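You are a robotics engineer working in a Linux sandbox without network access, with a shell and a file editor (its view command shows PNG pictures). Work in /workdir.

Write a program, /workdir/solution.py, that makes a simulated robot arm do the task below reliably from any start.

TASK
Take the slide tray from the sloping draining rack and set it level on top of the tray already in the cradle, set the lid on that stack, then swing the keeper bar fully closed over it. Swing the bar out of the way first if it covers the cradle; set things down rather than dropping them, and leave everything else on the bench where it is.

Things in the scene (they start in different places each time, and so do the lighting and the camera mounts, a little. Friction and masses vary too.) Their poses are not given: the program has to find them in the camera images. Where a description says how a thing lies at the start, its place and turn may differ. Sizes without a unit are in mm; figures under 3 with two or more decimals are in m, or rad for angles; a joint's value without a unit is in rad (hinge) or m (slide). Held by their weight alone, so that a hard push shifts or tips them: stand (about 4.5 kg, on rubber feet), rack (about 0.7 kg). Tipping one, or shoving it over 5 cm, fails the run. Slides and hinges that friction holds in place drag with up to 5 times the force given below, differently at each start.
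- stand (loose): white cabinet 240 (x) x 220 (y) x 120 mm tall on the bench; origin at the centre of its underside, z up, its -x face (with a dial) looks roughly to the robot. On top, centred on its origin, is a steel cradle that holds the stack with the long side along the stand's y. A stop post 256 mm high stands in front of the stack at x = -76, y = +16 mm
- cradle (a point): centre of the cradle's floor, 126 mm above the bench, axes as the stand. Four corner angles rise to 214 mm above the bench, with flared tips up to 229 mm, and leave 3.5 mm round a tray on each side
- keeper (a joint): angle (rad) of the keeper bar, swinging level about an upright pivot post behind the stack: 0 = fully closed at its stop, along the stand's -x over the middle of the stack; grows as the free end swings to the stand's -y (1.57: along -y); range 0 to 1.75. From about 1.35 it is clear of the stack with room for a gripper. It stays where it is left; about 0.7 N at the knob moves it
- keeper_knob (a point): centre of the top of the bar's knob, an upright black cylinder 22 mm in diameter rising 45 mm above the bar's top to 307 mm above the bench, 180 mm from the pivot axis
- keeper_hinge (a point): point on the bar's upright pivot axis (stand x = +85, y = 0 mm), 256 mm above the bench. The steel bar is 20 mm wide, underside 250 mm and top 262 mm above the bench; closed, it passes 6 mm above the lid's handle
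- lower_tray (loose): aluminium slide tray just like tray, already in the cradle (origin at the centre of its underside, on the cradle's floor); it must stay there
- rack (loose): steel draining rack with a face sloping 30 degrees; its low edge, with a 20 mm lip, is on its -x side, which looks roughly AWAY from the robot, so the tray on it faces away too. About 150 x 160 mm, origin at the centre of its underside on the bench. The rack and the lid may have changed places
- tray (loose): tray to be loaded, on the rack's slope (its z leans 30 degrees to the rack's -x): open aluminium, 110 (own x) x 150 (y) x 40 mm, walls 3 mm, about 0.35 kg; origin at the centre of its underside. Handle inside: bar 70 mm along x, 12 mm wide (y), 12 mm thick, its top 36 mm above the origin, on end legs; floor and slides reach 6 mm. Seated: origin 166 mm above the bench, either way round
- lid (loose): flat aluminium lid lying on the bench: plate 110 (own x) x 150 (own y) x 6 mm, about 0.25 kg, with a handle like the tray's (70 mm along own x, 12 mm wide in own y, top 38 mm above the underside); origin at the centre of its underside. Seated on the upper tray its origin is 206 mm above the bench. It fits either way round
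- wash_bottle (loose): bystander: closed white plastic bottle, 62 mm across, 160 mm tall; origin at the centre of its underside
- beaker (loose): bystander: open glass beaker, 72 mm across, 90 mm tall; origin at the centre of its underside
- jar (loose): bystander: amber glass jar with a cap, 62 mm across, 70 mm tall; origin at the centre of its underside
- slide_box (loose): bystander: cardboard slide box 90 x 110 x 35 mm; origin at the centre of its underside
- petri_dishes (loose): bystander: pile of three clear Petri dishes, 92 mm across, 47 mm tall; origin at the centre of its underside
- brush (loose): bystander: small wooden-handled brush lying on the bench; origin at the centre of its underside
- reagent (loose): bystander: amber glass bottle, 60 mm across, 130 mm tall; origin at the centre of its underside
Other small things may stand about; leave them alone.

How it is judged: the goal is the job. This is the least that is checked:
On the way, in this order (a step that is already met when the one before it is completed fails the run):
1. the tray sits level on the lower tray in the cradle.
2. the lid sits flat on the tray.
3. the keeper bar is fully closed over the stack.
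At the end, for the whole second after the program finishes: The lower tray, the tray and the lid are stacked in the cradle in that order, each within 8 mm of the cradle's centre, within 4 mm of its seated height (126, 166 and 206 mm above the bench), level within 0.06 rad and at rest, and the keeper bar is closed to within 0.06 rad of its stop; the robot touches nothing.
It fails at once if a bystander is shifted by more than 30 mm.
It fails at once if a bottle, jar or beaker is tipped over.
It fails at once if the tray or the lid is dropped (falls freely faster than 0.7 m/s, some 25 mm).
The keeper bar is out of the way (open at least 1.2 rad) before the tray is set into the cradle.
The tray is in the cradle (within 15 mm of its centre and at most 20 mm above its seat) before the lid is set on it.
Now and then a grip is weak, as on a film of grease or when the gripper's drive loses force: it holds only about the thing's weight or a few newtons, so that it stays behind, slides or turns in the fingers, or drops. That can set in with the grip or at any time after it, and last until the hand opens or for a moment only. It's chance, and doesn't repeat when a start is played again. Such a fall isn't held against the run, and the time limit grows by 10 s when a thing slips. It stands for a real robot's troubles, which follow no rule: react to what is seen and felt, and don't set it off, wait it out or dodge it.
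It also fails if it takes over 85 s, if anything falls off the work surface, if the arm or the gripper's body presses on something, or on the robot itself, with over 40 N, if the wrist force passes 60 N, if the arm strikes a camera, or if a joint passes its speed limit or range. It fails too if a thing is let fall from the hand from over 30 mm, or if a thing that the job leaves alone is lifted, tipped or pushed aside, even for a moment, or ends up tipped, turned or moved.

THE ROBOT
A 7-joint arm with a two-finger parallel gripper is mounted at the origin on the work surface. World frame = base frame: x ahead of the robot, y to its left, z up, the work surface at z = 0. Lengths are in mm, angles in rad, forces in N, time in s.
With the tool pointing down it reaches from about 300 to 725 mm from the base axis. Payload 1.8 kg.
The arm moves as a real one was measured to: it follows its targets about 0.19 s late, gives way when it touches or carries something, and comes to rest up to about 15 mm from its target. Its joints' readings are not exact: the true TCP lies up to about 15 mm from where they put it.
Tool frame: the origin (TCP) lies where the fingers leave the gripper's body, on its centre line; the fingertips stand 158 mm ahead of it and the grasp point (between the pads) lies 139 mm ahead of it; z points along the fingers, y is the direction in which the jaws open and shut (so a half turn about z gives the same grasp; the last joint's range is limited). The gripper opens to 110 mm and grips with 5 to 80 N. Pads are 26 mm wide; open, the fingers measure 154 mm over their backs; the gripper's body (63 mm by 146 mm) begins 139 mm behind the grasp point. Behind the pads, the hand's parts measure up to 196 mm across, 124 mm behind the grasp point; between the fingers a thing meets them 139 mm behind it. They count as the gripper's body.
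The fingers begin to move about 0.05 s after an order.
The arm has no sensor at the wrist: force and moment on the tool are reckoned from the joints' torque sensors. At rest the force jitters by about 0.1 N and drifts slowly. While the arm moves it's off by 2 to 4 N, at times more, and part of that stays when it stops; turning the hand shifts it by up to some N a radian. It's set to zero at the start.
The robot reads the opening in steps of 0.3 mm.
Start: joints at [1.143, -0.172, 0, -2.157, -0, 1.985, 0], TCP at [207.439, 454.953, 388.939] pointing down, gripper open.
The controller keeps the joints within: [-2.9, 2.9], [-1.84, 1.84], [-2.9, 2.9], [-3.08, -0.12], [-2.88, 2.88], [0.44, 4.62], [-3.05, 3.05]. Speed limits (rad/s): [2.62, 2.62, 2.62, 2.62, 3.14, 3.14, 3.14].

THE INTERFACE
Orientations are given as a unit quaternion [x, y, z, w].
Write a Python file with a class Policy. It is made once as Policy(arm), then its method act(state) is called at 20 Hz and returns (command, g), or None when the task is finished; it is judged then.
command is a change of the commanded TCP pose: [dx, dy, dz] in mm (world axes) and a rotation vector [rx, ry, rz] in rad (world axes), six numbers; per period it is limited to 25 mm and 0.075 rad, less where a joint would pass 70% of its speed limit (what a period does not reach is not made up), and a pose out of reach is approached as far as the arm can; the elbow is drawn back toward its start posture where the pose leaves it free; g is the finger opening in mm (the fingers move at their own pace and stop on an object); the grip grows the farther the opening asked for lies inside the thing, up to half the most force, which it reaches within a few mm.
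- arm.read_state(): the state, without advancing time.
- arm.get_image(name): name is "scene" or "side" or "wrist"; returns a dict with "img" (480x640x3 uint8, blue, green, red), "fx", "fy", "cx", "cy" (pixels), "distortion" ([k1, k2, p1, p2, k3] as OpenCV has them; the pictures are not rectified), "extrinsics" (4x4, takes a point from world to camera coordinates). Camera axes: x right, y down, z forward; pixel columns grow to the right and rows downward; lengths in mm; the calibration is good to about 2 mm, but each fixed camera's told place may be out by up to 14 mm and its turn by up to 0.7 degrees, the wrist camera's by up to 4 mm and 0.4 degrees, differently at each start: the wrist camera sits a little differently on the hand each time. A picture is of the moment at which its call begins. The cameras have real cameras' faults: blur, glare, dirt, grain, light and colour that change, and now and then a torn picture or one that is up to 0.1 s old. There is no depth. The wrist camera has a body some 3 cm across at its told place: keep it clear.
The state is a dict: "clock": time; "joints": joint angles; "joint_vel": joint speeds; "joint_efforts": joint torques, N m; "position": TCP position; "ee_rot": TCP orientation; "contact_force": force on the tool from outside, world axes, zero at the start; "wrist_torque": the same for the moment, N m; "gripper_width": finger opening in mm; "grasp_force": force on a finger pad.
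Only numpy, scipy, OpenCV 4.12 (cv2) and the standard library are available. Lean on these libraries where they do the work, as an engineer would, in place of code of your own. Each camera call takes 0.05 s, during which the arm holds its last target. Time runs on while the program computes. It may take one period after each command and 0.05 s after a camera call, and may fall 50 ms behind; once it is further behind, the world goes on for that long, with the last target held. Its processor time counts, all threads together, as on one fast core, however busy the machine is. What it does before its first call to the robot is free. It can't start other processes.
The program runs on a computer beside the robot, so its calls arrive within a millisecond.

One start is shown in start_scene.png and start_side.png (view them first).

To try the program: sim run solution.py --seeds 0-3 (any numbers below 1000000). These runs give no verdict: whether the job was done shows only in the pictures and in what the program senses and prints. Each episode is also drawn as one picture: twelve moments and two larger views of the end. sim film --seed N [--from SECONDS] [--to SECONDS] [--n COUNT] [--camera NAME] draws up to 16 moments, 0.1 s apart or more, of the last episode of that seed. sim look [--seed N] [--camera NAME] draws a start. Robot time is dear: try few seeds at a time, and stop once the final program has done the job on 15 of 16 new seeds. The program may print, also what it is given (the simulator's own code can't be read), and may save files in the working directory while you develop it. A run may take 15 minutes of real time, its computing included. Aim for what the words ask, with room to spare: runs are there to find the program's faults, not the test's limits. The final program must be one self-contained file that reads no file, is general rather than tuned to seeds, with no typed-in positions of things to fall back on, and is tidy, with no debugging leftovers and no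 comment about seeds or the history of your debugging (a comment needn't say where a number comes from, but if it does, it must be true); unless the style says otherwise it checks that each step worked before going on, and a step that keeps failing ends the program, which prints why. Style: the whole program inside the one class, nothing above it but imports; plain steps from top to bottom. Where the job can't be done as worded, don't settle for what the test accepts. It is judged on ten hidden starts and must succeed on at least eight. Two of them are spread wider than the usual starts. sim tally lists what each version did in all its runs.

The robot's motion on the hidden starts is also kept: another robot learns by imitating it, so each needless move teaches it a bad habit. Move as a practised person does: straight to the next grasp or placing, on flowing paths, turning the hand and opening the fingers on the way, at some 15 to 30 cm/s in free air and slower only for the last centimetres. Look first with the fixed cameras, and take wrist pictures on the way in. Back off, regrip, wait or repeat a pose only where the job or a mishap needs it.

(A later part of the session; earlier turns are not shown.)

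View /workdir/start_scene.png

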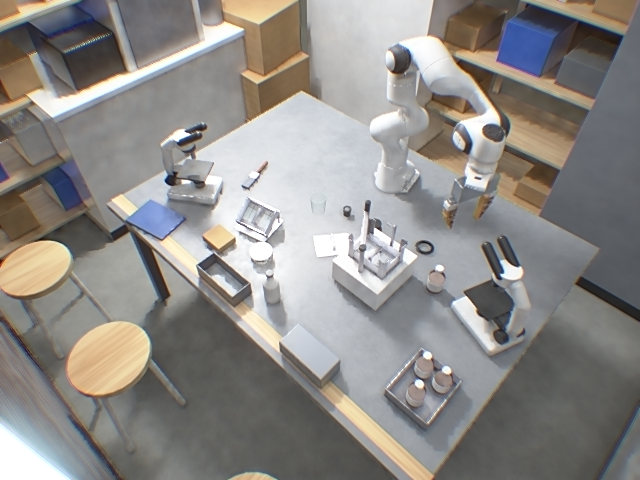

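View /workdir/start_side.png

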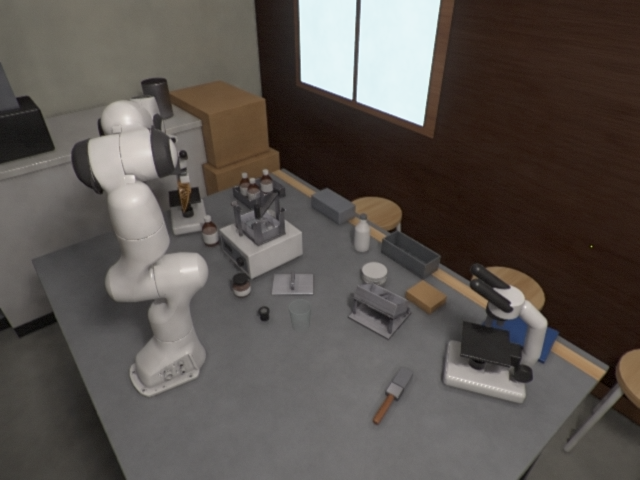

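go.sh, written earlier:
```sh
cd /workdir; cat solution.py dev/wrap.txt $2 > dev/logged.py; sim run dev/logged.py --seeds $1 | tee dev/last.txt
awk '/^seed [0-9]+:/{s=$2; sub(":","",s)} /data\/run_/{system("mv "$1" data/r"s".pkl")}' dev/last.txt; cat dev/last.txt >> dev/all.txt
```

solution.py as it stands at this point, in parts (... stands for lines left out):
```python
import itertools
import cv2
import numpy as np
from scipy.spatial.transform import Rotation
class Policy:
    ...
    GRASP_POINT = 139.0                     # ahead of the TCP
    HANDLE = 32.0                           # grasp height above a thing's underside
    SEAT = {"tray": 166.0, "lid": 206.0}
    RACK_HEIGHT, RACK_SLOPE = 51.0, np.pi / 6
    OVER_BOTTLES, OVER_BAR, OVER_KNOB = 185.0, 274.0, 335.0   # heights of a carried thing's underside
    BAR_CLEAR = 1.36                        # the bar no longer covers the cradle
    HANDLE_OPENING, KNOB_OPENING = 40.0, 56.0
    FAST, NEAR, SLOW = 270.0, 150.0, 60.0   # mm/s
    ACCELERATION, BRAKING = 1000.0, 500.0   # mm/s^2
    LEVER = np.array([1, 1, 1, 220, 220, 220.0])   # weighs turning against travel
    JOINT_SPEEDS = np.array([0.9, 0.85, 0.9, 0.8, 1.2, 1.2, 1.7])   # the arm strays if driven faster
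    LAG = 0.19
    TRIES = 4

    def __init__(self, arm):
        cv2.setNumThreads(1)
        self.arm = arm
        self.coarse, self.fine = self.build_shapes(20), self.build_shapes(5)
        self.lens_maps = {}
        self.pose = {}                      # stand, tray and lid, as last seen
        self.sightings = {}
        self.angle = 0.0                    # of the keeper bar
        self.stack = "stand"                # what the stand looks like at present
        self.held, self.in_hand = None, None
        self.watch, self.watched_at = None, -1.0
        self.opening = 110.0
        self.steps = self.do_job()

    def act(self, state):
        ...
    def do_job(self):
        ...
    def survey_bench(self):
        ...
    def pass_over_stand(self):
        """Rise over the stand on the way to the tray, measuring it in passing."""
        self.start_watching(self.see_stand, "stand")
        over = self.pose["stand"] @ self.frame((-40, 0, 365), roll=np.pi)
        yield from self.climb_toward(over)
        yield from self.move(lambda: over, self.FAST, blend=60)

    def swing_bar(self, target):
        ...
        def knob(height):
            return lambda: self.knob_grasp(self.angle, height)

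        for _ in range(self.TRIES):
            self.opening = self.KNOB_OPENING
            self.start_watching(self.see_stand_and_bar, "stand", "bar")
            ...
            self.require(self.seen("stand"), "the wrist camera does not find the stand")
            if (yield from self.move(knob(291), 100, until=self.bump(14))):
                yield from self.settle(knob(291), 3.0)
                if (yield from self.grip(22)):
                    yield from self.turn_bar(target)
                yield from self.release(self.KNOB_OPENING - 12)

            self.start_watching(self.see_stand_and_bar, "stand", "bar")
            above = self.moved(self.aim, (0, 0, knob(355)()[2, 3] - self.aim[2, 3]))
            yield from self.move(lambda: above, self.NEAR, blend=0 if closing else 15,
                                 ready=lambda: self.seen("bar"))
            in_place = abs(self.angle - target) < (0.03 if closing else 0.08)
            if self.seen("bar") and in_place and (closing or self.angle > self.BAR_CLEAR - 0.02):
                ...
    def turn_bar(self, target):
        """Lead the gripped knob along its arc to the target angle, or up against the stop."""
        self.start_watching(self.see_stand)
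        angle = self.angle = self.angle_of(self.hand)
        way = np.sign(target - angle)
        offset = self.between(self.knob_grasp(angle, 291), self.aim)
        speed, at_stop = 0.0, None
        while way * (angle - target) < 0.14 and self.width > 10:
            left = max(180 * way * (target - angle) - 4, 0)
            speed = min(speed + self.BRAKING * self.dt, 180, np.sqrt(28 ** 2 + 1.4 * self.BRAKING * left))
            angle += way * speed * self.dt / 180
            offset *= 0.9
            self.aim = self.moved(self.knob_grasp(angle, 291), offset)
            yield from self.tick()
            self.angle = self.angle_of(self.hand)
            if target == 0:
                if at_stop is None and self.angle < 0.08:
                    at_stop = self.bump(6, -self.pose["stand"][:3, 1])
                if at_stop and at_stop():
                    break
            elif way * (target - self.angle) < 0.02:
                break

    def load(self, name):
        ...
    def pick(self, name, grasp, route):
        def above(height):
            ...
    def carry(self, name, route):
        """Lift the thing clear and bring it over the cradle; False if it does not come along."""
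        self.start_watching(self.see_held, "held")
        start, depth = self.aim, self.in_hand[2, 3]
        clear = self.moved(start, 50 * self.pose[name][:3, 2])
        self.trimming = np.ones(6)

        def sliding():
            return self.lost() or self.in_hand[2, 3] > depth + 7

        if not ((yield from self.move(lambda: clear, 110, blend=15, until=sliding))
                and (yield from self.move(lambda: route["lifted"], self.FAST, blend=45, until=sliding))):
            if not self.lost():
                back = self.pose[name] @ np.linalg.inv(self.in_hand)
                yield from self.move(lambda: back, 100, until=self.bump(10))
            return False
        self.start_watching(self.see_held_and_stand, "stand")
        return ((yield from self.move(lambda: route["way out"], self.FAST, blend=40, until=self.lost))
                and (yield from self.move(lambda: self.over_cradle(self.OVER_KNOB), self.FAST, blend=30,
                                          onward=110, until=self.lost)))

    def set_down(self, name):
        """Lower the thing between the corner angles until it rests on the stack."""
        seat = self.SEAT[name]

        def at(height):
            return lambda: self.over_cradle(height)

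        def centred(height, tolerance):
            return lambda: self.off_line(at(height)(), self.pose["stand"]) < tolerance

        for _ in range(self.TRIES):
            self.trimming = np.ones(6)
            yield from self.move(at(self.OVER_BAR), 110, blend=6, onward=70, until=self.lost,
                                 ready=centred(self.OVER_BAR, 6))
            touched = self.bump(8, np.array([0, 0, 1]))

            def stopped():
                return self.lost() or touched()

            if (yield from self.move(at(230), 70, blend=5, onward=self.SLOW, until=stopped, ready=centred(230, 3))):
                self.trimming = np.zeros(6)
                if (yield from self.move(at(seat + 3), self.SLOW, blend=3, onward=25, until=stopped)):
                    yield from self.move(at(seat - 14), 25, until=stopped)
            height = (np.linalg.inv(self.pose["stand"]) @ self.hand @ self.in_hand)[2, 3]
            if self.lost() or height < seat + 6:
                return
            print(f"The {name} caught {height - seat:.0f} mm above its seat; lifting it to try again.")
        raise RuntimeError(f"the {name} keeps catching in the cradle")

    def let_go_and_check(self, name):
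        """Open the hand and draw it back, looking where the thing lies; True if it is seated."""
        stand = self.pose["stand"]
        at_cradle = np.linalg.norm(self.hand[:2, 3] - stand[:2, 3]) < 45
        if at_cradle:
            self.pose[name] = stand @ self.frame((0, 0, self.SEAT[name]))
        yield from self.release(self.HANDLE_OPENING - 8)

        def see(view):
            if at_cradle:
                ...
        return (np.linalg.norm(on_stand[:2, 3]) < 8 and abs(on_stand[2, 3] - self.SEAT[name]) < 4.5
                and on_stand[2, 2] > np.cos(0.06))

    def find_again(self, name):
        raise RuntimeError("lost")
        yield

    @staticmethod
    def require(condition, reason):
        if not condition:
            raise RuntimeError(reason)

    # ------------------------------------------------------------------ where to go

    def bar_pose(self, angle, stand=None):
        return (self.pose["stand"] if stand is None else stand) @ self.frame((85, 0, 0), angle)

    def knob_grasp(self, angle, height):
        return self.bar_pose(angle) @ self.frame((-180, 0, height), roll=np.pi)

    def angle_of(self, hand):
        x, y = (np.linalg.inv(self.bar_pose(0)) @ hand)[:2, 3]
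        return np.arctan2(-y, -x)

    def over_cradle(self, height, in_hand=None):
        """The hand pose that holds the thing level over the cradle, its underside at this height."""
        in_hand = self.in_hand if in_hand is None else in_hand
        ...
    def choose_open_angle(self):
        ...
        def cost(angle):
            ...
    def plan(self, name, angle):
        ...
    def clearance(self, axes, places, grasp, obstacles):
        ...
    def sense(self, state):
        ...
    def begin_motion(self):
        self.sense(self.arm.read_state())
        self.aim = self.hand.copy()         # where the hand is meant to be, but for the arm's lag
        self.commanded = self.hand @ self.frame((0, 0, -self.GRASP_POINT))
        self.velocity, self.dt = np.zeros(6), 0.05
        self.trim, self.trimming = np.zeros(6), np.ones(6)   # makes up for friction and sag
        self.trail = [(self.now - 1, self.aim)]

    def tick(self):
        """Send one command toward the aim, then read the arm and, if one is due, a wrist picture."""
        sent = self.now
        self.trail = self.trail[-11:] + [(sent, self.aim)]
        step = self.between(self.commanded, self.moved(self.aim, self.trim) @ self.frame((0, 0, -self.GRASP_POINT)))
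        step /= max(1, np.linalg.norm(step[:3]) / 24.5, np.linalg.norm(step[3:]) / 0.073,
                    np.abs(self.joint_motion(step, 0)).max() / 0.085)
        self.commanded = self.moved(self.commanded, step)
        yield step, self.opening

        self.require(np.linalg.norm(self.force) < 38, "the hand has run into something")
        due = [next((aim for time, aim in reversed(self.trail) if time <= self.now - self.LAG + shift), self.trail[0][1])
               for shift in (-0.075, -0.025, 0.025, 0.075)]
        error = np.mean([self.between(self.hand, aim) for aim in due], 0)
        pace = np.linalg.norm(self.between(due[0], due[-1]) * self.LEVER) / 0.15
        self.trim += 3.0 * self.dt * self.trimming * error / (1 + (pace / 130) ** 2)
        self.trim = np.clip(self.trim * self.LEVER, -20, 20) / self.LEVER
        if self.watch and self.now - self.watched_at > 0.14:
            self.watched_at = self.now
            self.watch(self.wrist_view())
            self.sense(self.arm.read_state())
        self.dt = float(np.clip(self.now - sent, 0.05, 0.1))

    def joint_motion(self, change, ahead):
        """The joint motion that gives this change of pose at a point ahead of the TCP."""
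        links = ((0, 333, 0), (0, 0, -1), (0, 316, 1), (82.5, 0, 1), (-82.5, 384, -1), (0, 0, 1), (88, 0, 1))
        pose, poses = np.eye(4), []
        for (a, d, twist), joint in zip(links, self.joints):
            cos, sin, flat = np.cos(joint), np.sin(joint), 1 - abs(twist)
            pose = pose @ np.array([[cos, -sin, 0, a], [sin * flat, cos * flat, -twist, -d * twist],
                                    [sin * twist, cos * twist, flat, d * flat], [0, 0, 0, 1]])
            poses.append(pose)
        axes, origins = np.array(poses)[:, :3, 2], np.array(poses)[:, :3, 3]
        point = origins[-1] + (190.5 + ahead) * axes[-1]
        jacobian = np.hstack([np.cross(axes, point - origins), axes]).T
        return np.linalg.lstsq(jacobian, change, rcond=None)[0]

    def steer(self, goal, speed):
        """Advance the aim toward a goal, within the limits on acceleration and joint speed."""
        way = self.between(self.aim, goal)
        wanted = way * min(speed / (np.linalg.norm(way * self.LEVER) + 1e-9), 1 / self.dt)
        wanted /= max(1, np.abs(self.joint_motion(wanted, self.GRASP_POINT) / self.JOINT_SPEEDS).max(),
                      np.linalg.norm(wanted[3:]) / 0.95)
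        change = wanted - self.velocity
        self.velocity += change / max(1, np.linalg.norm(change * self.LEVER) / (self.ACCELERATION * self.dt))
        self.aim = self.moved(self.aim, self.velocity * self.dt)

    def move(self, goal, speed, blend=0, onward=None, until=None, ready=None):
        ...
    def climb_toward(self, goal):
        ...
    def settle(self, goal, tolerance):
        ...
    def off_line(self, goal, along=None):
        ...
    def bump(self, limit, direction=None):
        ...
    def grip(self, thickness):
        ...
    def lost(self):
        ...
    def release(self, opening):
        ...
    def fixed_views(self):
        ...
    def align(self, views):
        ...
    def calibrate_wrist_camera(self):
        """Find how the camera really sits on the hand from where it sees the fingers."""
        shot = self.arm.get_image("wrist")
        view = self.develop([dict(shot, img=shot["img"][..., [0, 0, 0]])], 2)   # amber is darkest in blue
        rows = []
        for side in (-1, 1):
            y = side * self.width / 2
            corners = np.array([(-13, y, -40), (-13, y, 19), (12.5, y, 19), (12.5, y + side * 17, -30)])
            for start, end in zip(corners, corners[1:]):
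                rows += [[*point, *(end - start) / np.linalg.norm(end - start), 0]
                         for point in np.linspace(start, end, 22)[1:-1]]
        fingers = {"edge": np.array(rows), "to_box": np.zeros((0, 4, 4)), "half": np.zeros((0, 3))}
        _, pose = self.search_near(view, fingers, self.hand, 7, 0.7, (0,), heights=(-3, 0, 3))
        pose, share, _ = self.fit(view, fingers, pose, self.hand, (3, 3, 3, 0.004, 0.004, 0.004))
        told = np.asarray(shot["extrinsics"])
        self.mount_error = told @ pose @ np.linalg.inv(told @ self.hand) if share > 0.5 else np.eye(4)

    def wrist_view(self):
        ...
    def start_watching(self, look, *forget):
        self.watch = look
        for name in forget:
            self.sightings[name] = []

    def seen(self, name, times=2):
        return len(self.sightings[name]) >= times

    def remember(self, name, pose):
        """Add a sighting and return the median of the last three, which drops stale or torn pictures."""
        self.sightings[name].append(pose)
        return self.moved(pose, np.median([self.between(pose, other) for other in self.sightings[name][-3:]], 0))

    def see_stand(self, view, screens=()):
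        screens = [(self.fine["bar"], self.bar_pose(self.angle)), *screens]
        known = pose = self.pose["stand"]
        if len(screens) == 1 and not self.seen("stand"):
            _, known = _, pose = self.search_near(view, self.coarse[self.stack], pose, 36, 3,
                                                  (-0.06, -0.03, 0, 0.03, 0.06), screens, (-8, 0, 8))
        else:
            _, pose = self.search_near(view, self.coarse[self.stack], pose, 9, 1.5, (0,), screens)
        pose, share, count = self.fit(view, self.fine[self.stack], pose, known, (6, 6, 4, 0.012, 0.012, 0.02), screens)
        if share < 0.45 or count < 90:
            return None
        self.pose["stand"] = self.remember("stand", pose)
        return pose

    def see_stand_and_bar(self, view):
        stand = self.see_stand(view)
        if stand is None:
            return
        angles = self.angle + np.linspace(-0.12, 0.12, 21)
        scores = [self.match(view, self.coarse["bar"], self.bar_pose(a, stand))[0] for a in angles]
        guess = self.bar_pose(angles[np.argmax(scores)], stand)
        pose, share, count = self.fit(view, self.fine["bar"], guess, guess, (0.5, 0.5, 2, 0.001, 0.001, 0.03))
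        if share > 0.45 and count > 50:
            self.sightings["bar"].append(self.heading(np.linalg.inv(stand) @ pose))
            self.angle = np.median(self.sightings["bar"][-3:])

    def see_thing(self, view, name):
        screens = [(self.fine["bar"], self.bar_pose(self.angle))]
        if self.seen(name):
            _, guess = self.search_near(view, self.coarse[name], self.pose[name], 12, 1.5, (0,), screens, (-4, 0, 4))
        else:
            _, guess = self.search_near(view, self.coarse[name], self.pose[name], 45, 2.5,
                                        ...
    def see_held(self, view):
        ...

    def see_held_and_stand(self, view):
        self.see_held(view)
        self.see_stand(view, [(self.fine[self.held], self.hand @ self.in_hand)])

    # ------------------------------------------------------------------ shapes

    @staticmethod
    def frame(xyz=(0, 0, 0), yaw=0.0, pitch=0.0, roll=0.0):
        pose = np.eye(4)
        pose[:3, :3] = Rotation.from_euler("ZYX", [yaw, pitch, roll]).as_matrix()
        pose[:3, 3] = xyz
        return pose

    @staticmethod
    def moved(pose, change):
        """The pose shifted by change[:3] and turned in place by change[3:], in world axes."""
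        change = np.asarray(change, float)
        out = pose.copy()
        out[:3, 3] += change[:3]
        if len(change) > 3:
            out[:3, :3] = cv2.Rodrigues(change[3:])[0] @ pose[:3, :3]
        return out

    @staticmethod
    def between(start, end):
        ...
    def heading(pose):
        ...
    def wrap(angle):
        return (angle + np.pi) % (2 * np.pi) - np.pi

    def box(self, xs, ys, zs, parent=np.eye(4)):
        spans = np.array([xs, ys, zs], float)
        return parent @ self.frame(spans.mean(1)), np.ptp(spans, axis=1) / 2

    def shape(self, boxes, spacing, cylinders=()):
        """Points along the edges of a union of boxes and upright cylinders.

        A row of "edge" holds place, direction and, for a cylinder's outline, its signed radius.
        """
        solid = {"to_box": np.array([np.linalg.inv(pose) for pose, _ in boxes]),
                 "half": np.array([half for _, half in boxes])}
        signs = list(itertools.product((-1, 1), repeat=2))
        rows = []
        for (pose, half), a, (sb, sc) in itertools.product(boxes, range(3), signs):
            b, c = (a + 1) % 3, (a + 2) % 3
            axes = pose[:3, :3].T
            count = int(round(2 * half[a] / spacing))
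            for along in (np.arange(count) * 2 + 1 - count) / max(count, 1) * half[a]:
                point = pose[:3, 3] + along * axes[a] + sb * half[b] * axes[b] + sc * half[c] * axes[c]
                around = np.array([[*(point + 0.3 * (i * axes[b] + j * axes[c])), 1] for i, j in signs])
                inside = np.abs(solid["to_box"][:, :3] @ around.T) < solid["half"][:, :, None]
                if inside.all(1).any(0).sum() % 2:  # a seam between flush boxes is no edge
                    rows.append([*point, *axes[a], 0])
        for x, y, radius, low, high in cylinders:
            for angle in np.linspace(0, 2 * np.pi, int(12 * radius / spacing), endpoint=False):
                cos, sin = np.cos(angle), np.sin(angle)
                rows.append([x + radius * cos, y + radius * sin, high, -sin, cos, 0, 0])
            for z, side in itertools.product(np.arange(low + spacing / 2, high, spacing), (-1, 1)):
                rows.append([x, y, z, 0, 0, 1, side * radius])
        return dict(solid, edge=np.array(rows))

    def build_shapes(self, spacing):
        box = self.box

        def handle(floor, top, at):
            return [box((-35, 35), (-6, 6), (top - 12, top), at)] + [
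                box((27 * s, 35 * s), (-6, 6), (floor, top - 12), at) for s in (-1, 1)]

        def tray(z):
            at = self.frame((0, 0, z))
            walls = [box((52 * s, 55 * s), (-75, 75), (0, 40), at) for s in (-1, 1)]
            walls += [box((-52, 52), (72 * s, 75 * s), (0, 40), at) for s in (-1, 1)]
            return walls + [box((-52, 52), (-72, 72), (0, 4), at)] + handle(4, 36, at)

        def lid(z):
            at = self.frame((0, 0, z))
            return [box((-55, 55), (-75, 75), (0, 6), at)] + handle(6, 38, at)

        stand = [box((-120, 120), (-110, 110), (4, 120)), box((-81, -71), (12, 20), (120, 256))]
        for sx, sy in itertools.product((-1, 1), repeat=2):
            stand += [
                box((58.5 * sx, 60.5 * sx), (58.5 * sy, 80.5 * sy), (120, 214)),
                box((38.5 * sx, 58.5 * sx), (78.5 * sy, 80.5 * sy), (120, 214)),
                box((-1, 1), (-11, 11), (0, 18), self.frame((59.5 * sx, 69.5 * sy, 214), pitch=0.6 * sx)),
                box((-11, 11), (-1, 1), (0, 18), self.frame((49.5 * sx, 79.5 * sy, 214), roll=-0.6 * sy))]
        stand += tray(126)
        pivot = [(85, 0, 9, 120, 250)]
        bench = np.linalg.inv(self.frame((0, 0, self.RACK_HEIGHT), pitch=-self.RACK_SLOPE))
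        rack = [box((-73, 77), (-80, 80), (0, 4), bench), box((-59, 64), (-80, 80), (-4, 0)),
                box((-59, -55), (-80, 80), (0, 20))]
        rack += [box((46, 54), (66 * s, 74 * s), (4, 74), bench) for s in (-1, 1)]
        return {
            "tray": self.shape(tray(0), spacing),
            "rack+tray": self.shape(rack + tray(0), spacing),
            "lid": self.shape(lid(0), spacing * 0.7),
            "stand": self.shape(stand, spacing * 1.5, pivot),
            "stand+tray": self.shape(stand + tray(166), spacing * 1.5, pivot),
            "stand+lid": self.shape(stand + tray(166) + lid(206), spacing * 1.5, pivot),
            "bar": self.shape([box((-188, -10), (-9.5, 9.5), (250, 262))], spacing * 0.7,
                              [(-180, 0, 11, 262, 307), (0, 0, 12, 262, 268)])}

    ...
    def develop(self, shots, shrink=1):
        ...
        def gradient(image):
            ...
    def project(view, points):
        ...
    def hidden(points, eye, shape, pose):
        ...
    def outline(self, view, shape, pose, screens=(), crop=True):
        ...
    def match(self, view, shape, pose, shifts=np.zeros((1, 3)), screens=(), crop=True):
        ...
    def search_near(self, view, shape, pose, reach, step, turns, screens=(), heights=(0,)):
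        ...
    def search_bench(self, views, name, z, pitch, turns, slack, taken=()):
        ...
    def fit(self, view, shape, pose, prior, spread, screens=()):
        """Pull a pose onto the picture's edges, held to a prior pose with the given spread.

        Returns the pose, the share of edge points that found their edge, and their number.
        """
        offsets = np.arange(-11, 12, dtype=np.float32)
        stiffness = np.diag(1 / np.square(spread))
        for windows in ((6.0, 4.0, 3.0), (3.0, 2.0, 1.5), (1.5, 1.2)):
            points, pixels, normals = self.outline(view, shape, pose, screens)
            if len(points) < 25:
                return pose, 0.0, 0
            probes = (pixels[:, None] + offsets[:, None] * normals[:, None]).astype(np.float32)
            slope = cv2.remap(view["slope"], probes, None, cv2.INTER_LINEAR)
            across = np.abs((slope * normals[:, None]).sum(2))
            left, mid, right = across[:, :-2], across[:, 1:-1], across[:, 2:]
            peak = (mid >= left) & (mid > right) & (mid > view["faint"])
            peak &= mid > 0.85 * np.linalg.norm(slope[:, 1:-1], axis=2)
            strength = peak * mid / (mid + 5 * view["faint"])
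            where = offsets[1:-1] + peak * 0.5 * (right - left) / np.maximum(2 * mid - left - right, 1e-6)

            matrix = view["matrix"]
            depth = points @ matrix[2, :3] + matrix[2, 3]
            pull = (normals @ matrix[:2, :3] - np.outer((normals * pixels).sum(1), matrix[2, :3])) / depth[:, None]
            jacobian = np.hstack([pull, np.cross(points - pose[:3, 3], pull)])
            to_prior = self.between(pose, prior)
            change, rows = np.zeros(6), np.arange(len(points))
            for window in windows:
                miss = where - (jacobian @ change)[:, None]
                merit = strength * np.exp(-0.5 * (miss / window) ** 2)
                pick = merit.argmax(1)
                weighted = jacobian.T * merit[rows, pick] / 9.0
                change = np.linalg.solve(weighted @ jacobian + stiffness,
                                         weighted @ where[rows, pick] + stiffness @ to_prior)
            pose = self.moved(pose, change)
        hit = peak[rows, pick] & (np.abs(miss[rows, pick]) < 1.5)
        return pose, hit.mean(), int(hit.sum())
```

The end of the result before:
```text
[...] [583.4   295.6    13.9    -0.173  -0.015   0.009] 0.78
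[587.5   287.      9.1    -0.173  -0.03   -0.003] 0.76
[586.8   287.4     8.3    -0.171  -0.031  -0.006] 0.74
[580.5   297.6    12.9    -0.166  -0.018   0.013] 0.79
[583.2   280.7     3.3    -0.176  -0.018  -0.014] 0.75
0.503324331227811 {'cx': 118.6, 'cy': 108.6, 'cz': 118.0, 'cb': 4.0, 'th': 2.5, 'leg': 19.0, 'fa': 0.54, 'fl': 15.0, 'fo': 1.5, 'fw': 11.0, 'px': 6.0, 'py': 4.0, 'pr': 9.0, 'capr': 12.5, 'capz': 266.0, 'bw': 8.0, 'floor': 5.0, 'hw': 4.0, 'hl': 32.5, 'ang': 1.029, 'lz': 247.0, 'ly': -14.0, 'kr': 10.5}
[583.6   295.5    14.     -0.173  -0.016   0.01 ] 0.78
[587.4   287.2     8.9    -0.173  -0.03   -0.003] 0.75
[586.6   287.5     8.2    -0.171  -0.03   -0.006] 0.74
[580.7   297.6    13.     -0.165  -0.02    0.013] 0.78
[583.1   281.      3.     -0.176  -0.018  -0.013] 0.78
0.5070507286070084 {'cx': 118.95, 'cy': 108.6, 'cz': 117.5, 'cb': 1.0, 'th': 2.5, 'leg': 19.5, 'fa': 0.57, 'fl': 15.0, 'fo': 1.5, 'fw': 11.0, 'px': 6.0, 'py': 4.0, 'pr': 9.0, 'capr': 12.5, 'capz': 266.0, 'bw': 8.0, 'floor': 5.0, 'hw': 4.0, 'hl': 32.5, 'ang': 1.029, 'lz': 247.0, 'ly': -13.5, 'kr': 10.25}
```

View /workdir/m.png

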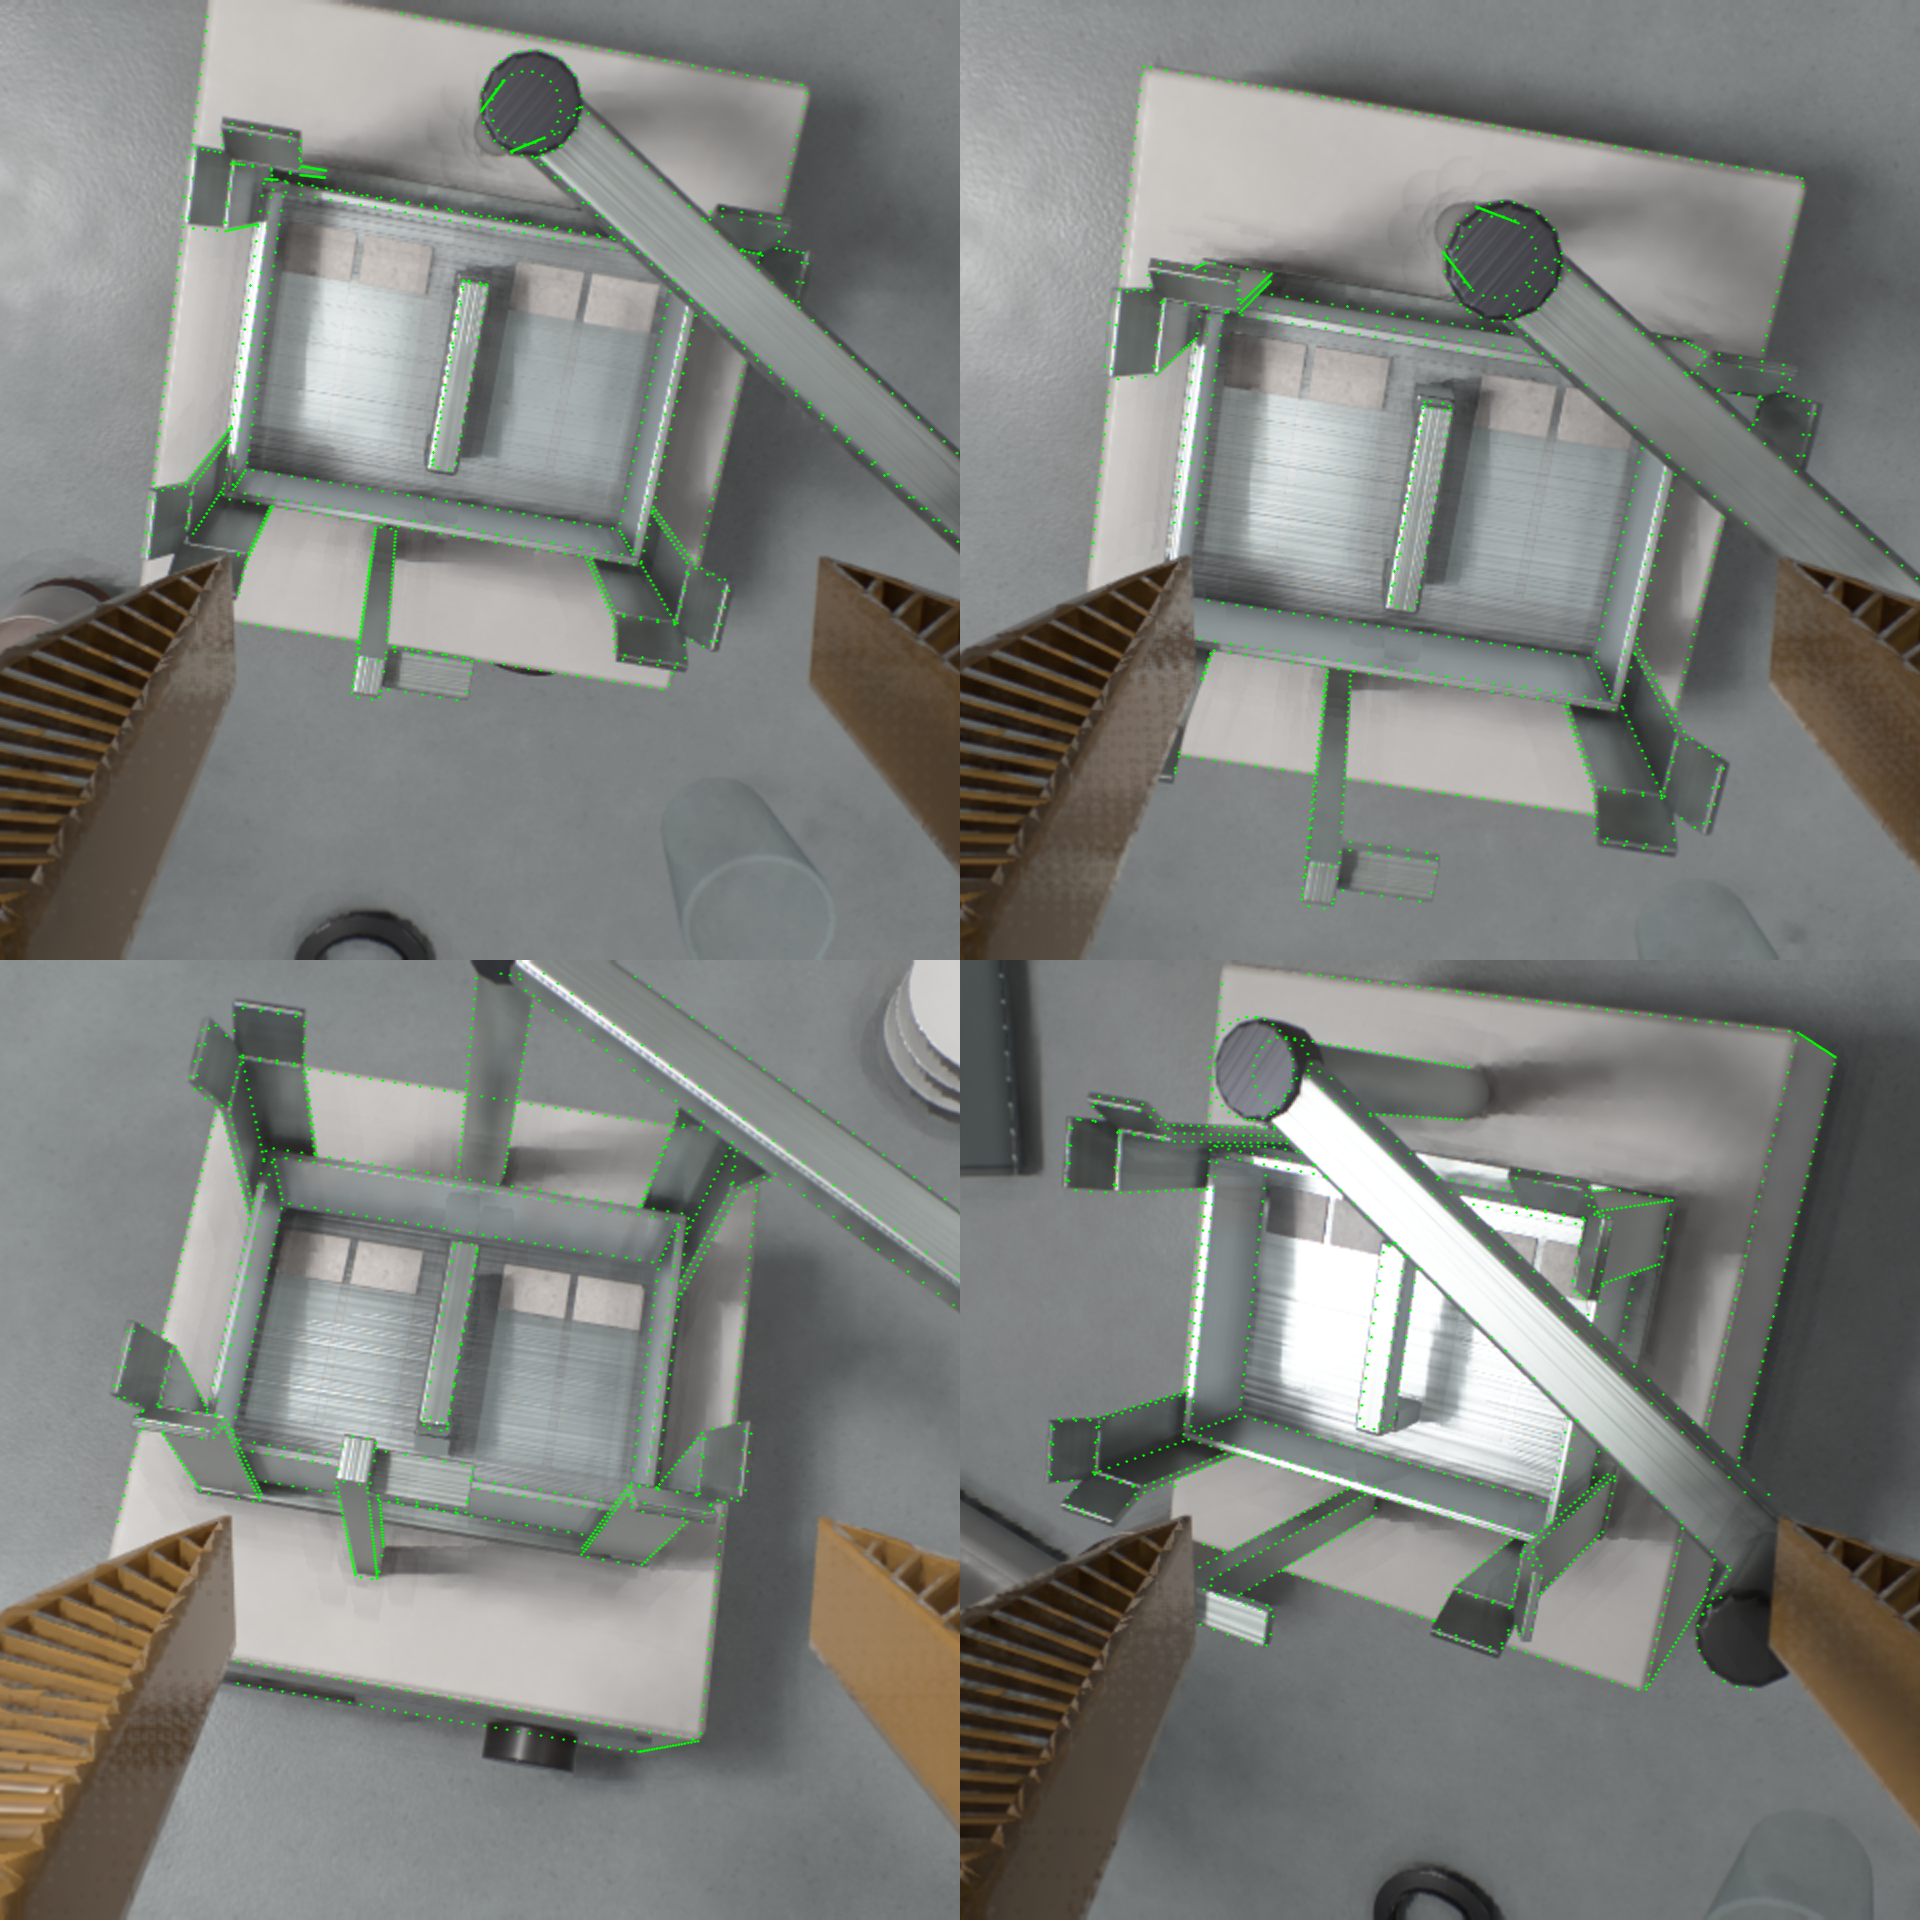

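```bash
cd /workdir; cat > dev/ed.py <<'E'
import re
class Ed:
    def __init__(s): s.s=open('/workdir/solution.py').read()
    def rep(s,a,b):
        assert s.s.count(a)==1,(s.s.count(a),a); s.s=s.s.replace(a,b)
    def fn(s,name,text):
        m=re.search(r'^    def %s\(.*?(?=^    (def |@|# ---)|\Z)'%name,s.s,re.S|re.M); s.s=s.s[:m.start()]+(text.strip('\n')+'\n\n' if text else '')+s.s[m.end():]
    def save(s): open('/workdir/solution.py','w').write(s.s.rstrip()+'\n')
E
python3 - <<'E'
import sys;sys.path.insert(0,'dev')
from ed import *
e=Ed()
e.rep('''    LAG = 0.19
''','''    LAG = 0.2                               # s
    EXTRA_LAG = np.array([-0.01, 0.06, 0, 0.06, 0.01, 0.02, 0.015])   # each joint's, beyond LAG
    STICTION = np.array([3, 7, 3, 13, 14, 17, 16]) / 1000             # rad of lead before a joint moves
''')
e.rep('220, 220, 220.0','180, 180, 180.0')
# shapes
e.rep('''                rows.append([x, y, z, 0, 0, 1, side * radius])
        return dict(solid, edge=np.array(rows))''','''                rows.append([x, y, z, 0, 0, 1, side * radius])
            core = (-0.7 * radius, 0.7 * radius)
            boxes = boxes + [self.box(core, core, (low, high), self.frame((x, y, 0), turn)) for turn in (0, np.pi / 4)]
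        return dict(self.solid(boxes), edge=np.array(rows))''')
e.rep('''        solid = {"to_box": np.array([np.linalg.inv(pose) for pose, _ in boxes]),
                 "half": np.array([half for _, half in boxes])}
''','''        solid = self.solid(boxes)
''')
e.rep('''    def shape(self''','''    @staticmethod
    def solid(boxes):
        return {"to_box": np.reshape([np.linalg.inv(pose) for pose, _ in boxes], (-1, 4, 4)),
                "half": np.reshape([half for _, half in boxes], (-1, 3))}

    @staticmethod
    def joined(shape, part, pose):
        """The shape with a part added at this pose."""
        edge = part["edge"].copy()
        edge[:, :3], edge[:, 3:6] = edge[:, :3] @ pose[:3, :3].T + pose[:3, 3], edge[:, 3:6] @ pose[:3, :3].T
        part = dict(part, edge=edge, to_box=part["to_box"] @ np.linalg.inv(pose))
        return {key: np.concatenate([shape[key], part[key]]) for key in shape}

    def shape(self''')
e.rep('{"edge": np.array(rows), "to_box": np.zeros((0, 4, 4)), "half": np.zeros((0, 3))}','dict(self.solid([]), edge=np.array(rows))')
e.rep('''        box = self.box
''','''        """The things as they look: bevels bring some edges a little inside the stated sizes."""
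        box = self.box
''')
e.rep('box((-35, 35), (-6, 6), (top','box((-34, 34), (-5.2, 5.2), (top');e.rep('(27 * s, 35 * s), (-6, 6)','(27 * s, 34 * s), (-5.2, 5.2)')
a=e.s.index('        stand = [box((-120');b=e.s.index('        stand += tray(126)')
e.s=e.s[:a]+'''        stand = [box((-119, 119), (-109, 109), (3, 118.5)), box((-82, -70), (12, 20), (118.5, 256)),
                 box((-82, -70), (-14, 12), (243, 247))]
        for sx, sy in itertools.product((-1, 1), repeat=2):
            stand += [
                box((58.5 * sx, 61 * sx), (59 * sy, 81 * sy), (118.5, 214)),
                box((39 * sx, 58.5 * sx), (78.5 * sy, 81 * sy), (118.5, 214)),
                box((-1.3, 1.3), (-11, 11), (0, 15.5), self.frame((60 * sx, 70 * sy, 214), pitch=0.56 * sx)),
                box((-11, 11), (-1.3, 1.3), (0, 15.5), self.frame((50 * sx, 80 * sy, 214), roll=-0.56 * sy))]
'''+e.s[b:]
e.rep('''(-9.5, 9.5), (250, 262))], spacing * 0.7,
                              [(-180, 0, 11, 262, 307), (0, 0, 12, 262, 268)])''','''(-8.6, 8.6), (250, 262))], spacing * 0.8,
                              [(-180, 0, 10.5, 262, 307), (0, 0, 12.5, 248, 266)])''')
e.rep('int(12 * radius / spacing)','int(16 * radius / spacing)')
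# fit: prior at the middle of the shape's height
e.rep('''        stiffness = np.diag(1 / np.square(spread))
''','''        at_top = np.eye(6)                  # the spread of the place is meant near the shape's top
        at_top[:3, 3:] = np.cross(0.75 * shape["edge"][:, 2].max() * pose[:3, 2], np.eye(3))
        stiffness = at_top.T @ np.diag(1 / np.square(spread)) @ at_top
''')
e.fn('remember','''
    def remember(self, name, pose):
        """Add a sighting and return the middle one of the last three, which drops stale or torn pictures."""
        self.sightings[name].append(pose)
        recent = self.sightings[name][:-4:-1]
        marks = np.array([(60, 0, 0, 1), (0, 80, 0, 1), (0, 0, 250 if name == "stand" else 40, 1)]).T
        return min(recent, key=lambda one: sum(np.linalg.norm((one - other) @ marks) for other in recent))
''')
e.fn('see_stand','''
    def see_stand(self, view, screens=(), with_bar=True):
        coarse, fine = self.coarse[self.stack], self.fine[self.stack]
        if with_bar:
            bar = self.bar_pose(self.angle, np.eye(4))
            coarse, fine = self.joined(coarse, self.coarse["bar"], bar), self.joined(fine, self.fine["bar"], bar)
        else:
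            screens = [*screens, (self.fine["bar"], self.bar_pose(self.angle))]
        known = self.pose["stand"]
        if self.seen("stand", 3):
            _, guess = self.search_near(view, coarse, known, 9, 1.5, (0,), screens)
        else:
            _, guess = self.search_near(view, coarse, known, 39, 3, np.linspace(-0.06, 0.06, 5), screens, (-8, 0, 8))
            known = guess
        top = known @ self.frame((0, 0, 220))
        upright = self.moved(top, (0, 0, 0, *0.25 * np.cross(top[:3, 2], (0, 0, 1)))) @ self.frame((0, 0, -220))
        pose, share, count = self.fit(view, fine, guess, upright, (5, 5, 3, 0.01, 0.01, 0.02), screens)
        if share < 0.45 or count < (50 if self.seen("stand", 3) else 110):
            return None
        self.pose["stand"] = self.remember("stand", pose)
        return pose
''')
e.fn('see_stand_and_bar','''
    def see_stand_and_bar(self, view):
        stand = self.see_stand(view, with_bar=self.seen("bar"))
        if stand is None:
            return
        angles = self.angle + np.linspace(-0.14, 0.14, 29) * (0.3 if self.seen("bar") else 1)
        scores = [self.match(view, self.coarse["bar"], self.bar_pose(a, stand))[0] for a in angles]
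        guess = self.bar_pose(angles[np.argmax(scores)], stand)
        pose, share, count = self.fit(view, self.fine["bar"], guess, guess, (0.7, 0.7, 2, 0.001, 0.001, 0.03))
        if share > 0.45 and count > 50:
            self.sightings["bar"].append(self.angle_of(pose @ self.frame((-180, 0, 0)), stand))
            self.angle = np.median(self.sightings["bar"][-3:])
''')
e.fn('angle_of','''
    def angle_of(self, knob, stand=None):
        x, y = (np.linalg.inv(self.bar_pose(0, stand)) @ knob)[:2, 3]
        return np.arctan2(-y, -x)
''')
e.rep('self.sightings = {}','self.sightings = {"stand": []}')
e.s=e.s.replace('self.see_stand_and_bar, "stand", "bar")','self.see_stand_and_bar, "bar")').replace('self.start_watching(self.see_stand, "stand")','self.start_watching(self.see_stand_and_bar, "bar")').replace('self.see_held_and_stand, "stand")','self.see_held_and_stand)')
e.rep('self.start_watching(self.see_stand)','self.start_watching(lambda view: self.see_stand(view, with_bar=False))')
# tracking
e.rep('''   # makes up for friction and sag
''','''   # feedback against sag, and the axes it acts on
        self.senses = np.zeros(7)           # the way each joint last moved, -1 to 1
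''')
e.fn('tick','''
    def tick(self):
        """Send one command toward the aim, then read the arm and, if one is due, a wrist picture."""
        sent, jacobian = self.now, self.jacobian(self.GRASP_POINT)
        turned = np.linalg.pinv(jacobian) @ self.between(self.trail[-1][1], self.aim)
        self.trail = self.trail[-11:] + [(sent, self.aim)]
        self.senses = np.clip(self.senses + turned / 0.005, -1, 1)
        lead = jacobian @ (self.STICTION * self.senses + self.EXTRA_LAG * turned / self.dt)
        target = self.moved(self.aim, self.trim + lead) @ self.frame((0, 0, -self.GRASP_POINT))
        step = self.between(self.commanded, target)
        step /= max(1, np.linalg.norm(step[:3]) / 22, np.linalg.norm(step[3:]) / 0.073,
                    np.abs(np.linalg.pinv(self.jacobian(0)) @ step).max() / 0.08)
        self.commanded = self.moved(self.commanded, step)
        yield step, self.opening

        self.require(np.linalg.norm(self.force) < 38, "the hand has run into something")
        due = [min(self.trail, key=lambda past: abs(past[0] - self.now + self.LAG - shift))[1]
               for shift in (-0.09, -0.04, 0.01, 0.06)]
        error = np.mean([self.between(self.hand, aim) for aim in due], 0) * self.LEVER
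        pace = self.between(due[0], due[-1]) * self.LEVER / 0.15
        error -= pace * (error @ pace) / (pace @ pace + 50 ** 2)   # being early or late is no matter
        self.trim += 2.5 * self.dt * self.trimming * error / self.LEVER / (1 + pace @ pace / 200 ** 2)
        self.trim = np.clip(self.trim * self.LEVER, -25, 25) / self.LEVER
        if self.watch and self.now - self.watched_at > 0.14:
            self.watched_at = self.now
            self.watch(self.wrist_view())
            self.sense(self.arm.read_state())
        self.dt = float(np.clip(self.now - sent, 0.05, 0.1))
''')
e.rep('''    def joint_motion(self, change, ahead):
        """The joint motion that gives this change of pose at a point ahead of the TCP."""''','''    def jacobian(self, ahead):
        """How the joints move and turn a point this far ahead of the TCP."""''')
e.rep('''        jacobian = np.hstack([np.cross(axes, point - origins), axes]).T
        return np.linalg.lstsq(jacobian, change, rcond=None)[0]''','''        return np.hstack([np.cross(axes, point - origins), axes]).T''')
e.rep('''        wanted /= max(1, np.abs(self.joint_motion(wanted, self.GRASP_POINT) / self.JOINT_SPEEDS).max(),
                      np.linalg.norm(wanted[3:]) / 0.95)''','''        joint_speeds = np.linalg.pinv(self.jacobian(self.GRASP_POINT)) @ wanted
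        wanted /= max(1, np.abs(joint_speeds / self.JOINT_SPEEDS).max(), np.linalg.norm(wanted[3:]) / 0.9)''')
e.fn('set_down','''
    def set_down(self, name):
        """Lower the thing between the corner angles until it rests on the stack."""
        seat = self.SEAT[name]

        def at(height, in_hand=None):
            return lambda: self.over_cradle(height, in_hand)

        def centred(height, tolerance):
            return lambda: self.off_line(at(height)(), self.pose["stand"]) < tolerance

        yield from self.move(at(self.OVER_BAR), 130, blend=6, onward=80, until=self.lost,
                             ready=centred(self.OVER_BAR, 7))
        for _ in range(3):
            touched = self.bump(8, np.array([0, 0, 1]))

            def stopped():
                return self.lost() or touched()

            if (yield from self.move(at(226), 80, blend=5, onward=self.SLOW, until=stopped, ready=centred(226, 4))):
                in_hand = self.in_hand      # from here on, the cradle may nudge the thing in the fingers
                if (yield from self.move(at(seat + 2, in_hand), self.SLOW, blend=3, onward=25, until=stopped)):
                    self.trimming[2] = 0
                    yield from self.move(at(seat - 13, in_hand), 25, blend=2, until=stopped)
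            height = (np.linalg.inv(self.pose["stand"]) @ self.hand @ self.in_hand)[2, 3]
            if self.lost() or height < seat + 6:
                return
            print(f"The {name} caught {height - seat:.0f} mm above its seat; lifting it to try again.")
            self.trimming = np.ones(6)
            free = max(height + 15, 236)
            yield from self.move(at(free), 80, until=self.lost)
            yield from self.settle(at(free), 2.0)
        raise RuntimeError(f"the {name} keeps catching in the cradle")
''')
e.save()
E
cat >> dev/rep.py <<'E'
    if mode=='track':
        A=np.array([s['aim'][:3,3] for s in S]);H=np.array([s['hand'][:3,3] for s in S]);t=np.array([s['clock'] for s in S])
        off=[]
        for i in range(len(S)):
            tt=np.linspace(t[i]-.5,t[i],100);P=np.stack([np.interp(tt,t,A[:,k]) for k in range(3)],1);off.append(np.linalg.norm(P-H[i],axis=1).min())
        sp=np.r_[0,np.linalg.norm(np.diff(H,axis=0),axis=1)/np.diff(t)];F=np.linalg.norm([s['contact_force'] for s in S],axis=1)
        img=np.full((450,1900,3),255,np.uint8);k=1890/t[-1]
        for y in range(0,401,100): cv2.line(img,(0,430-y),(1900,430-y),(210,210,210))
        for x in range(0,int(t[-1]),2): cv2.putText(img,str(x),(int(x*k),446),0,.45,(0,0,0))
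        for y,col in((sp,(255,0,0)),(np.array(off)*10,(0,0,255)),(H[:,2],(0,150,0)),(F*10,(150,150,150))): cv2.polylines(img,[np.c_[t*k,430-y].astype(np.int32)],False,col,1,cv2.LINE_AA)
        cv2.imwrite(f'data/tr{sys.argv[1]}.png',img)
E
cat > dev/tr.sh <<'E'
cd /workdir; for s in $@; do python3 dev/rep.py $s track; done; python3 -c "
import cv2,sys,numpy as np
cv2.imwrite('tr.png',np.vstack([cv2.imread(f'data/tr{s}.png') for s in sys.argv[1:]]))" $@
E
cp data/r13.pkl data/r13a.pkl; bash dev/go.sh 13-14; bash dev/tr.sh 13a 13 14
```

View /workdir/tr.png

```text
seed 13: ran (48.64 s, 1.59 s of it while the program computed)
  peaks (forces smoothed over 0.04 s; joint_speed as a share of its limit): {'wrist_N': 8.49, 'joint_speed': 0.39}
  printed:
    data/run_1799217726765971607.pkl
    The lid is not seated at 29.4 s; taking it again.
    The lid is not seated at 35.4 s; taking it again.
    The lid is not seated at 41.4 s; taking it again.
    The lid is not seated at 47.3 s; taking it again.
    Stopped at 47.3 s: the lid could not be seated in 4 tries
seed 14: ran (41.93 s, 1.52 s of it while the program computed)
  peaks (forces smoothed over 0.04 s; joint_speed as a share of its limit): {'wrist_N': 9.64, 'joint_speed': 0.4}
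  printed:
    data/run_1799217727738111502.pkl
    The lid caught 7 mm above its seat; lifting it to try again.
    Done at 40.6 s: tray and lid seated, bar at 0.000 rad.
seed 13 drawn, picture: /workdir/pics/film_28_13.png
seed 14 drawn, picture: /workdir/pics/film_28_14.png
2 run
```

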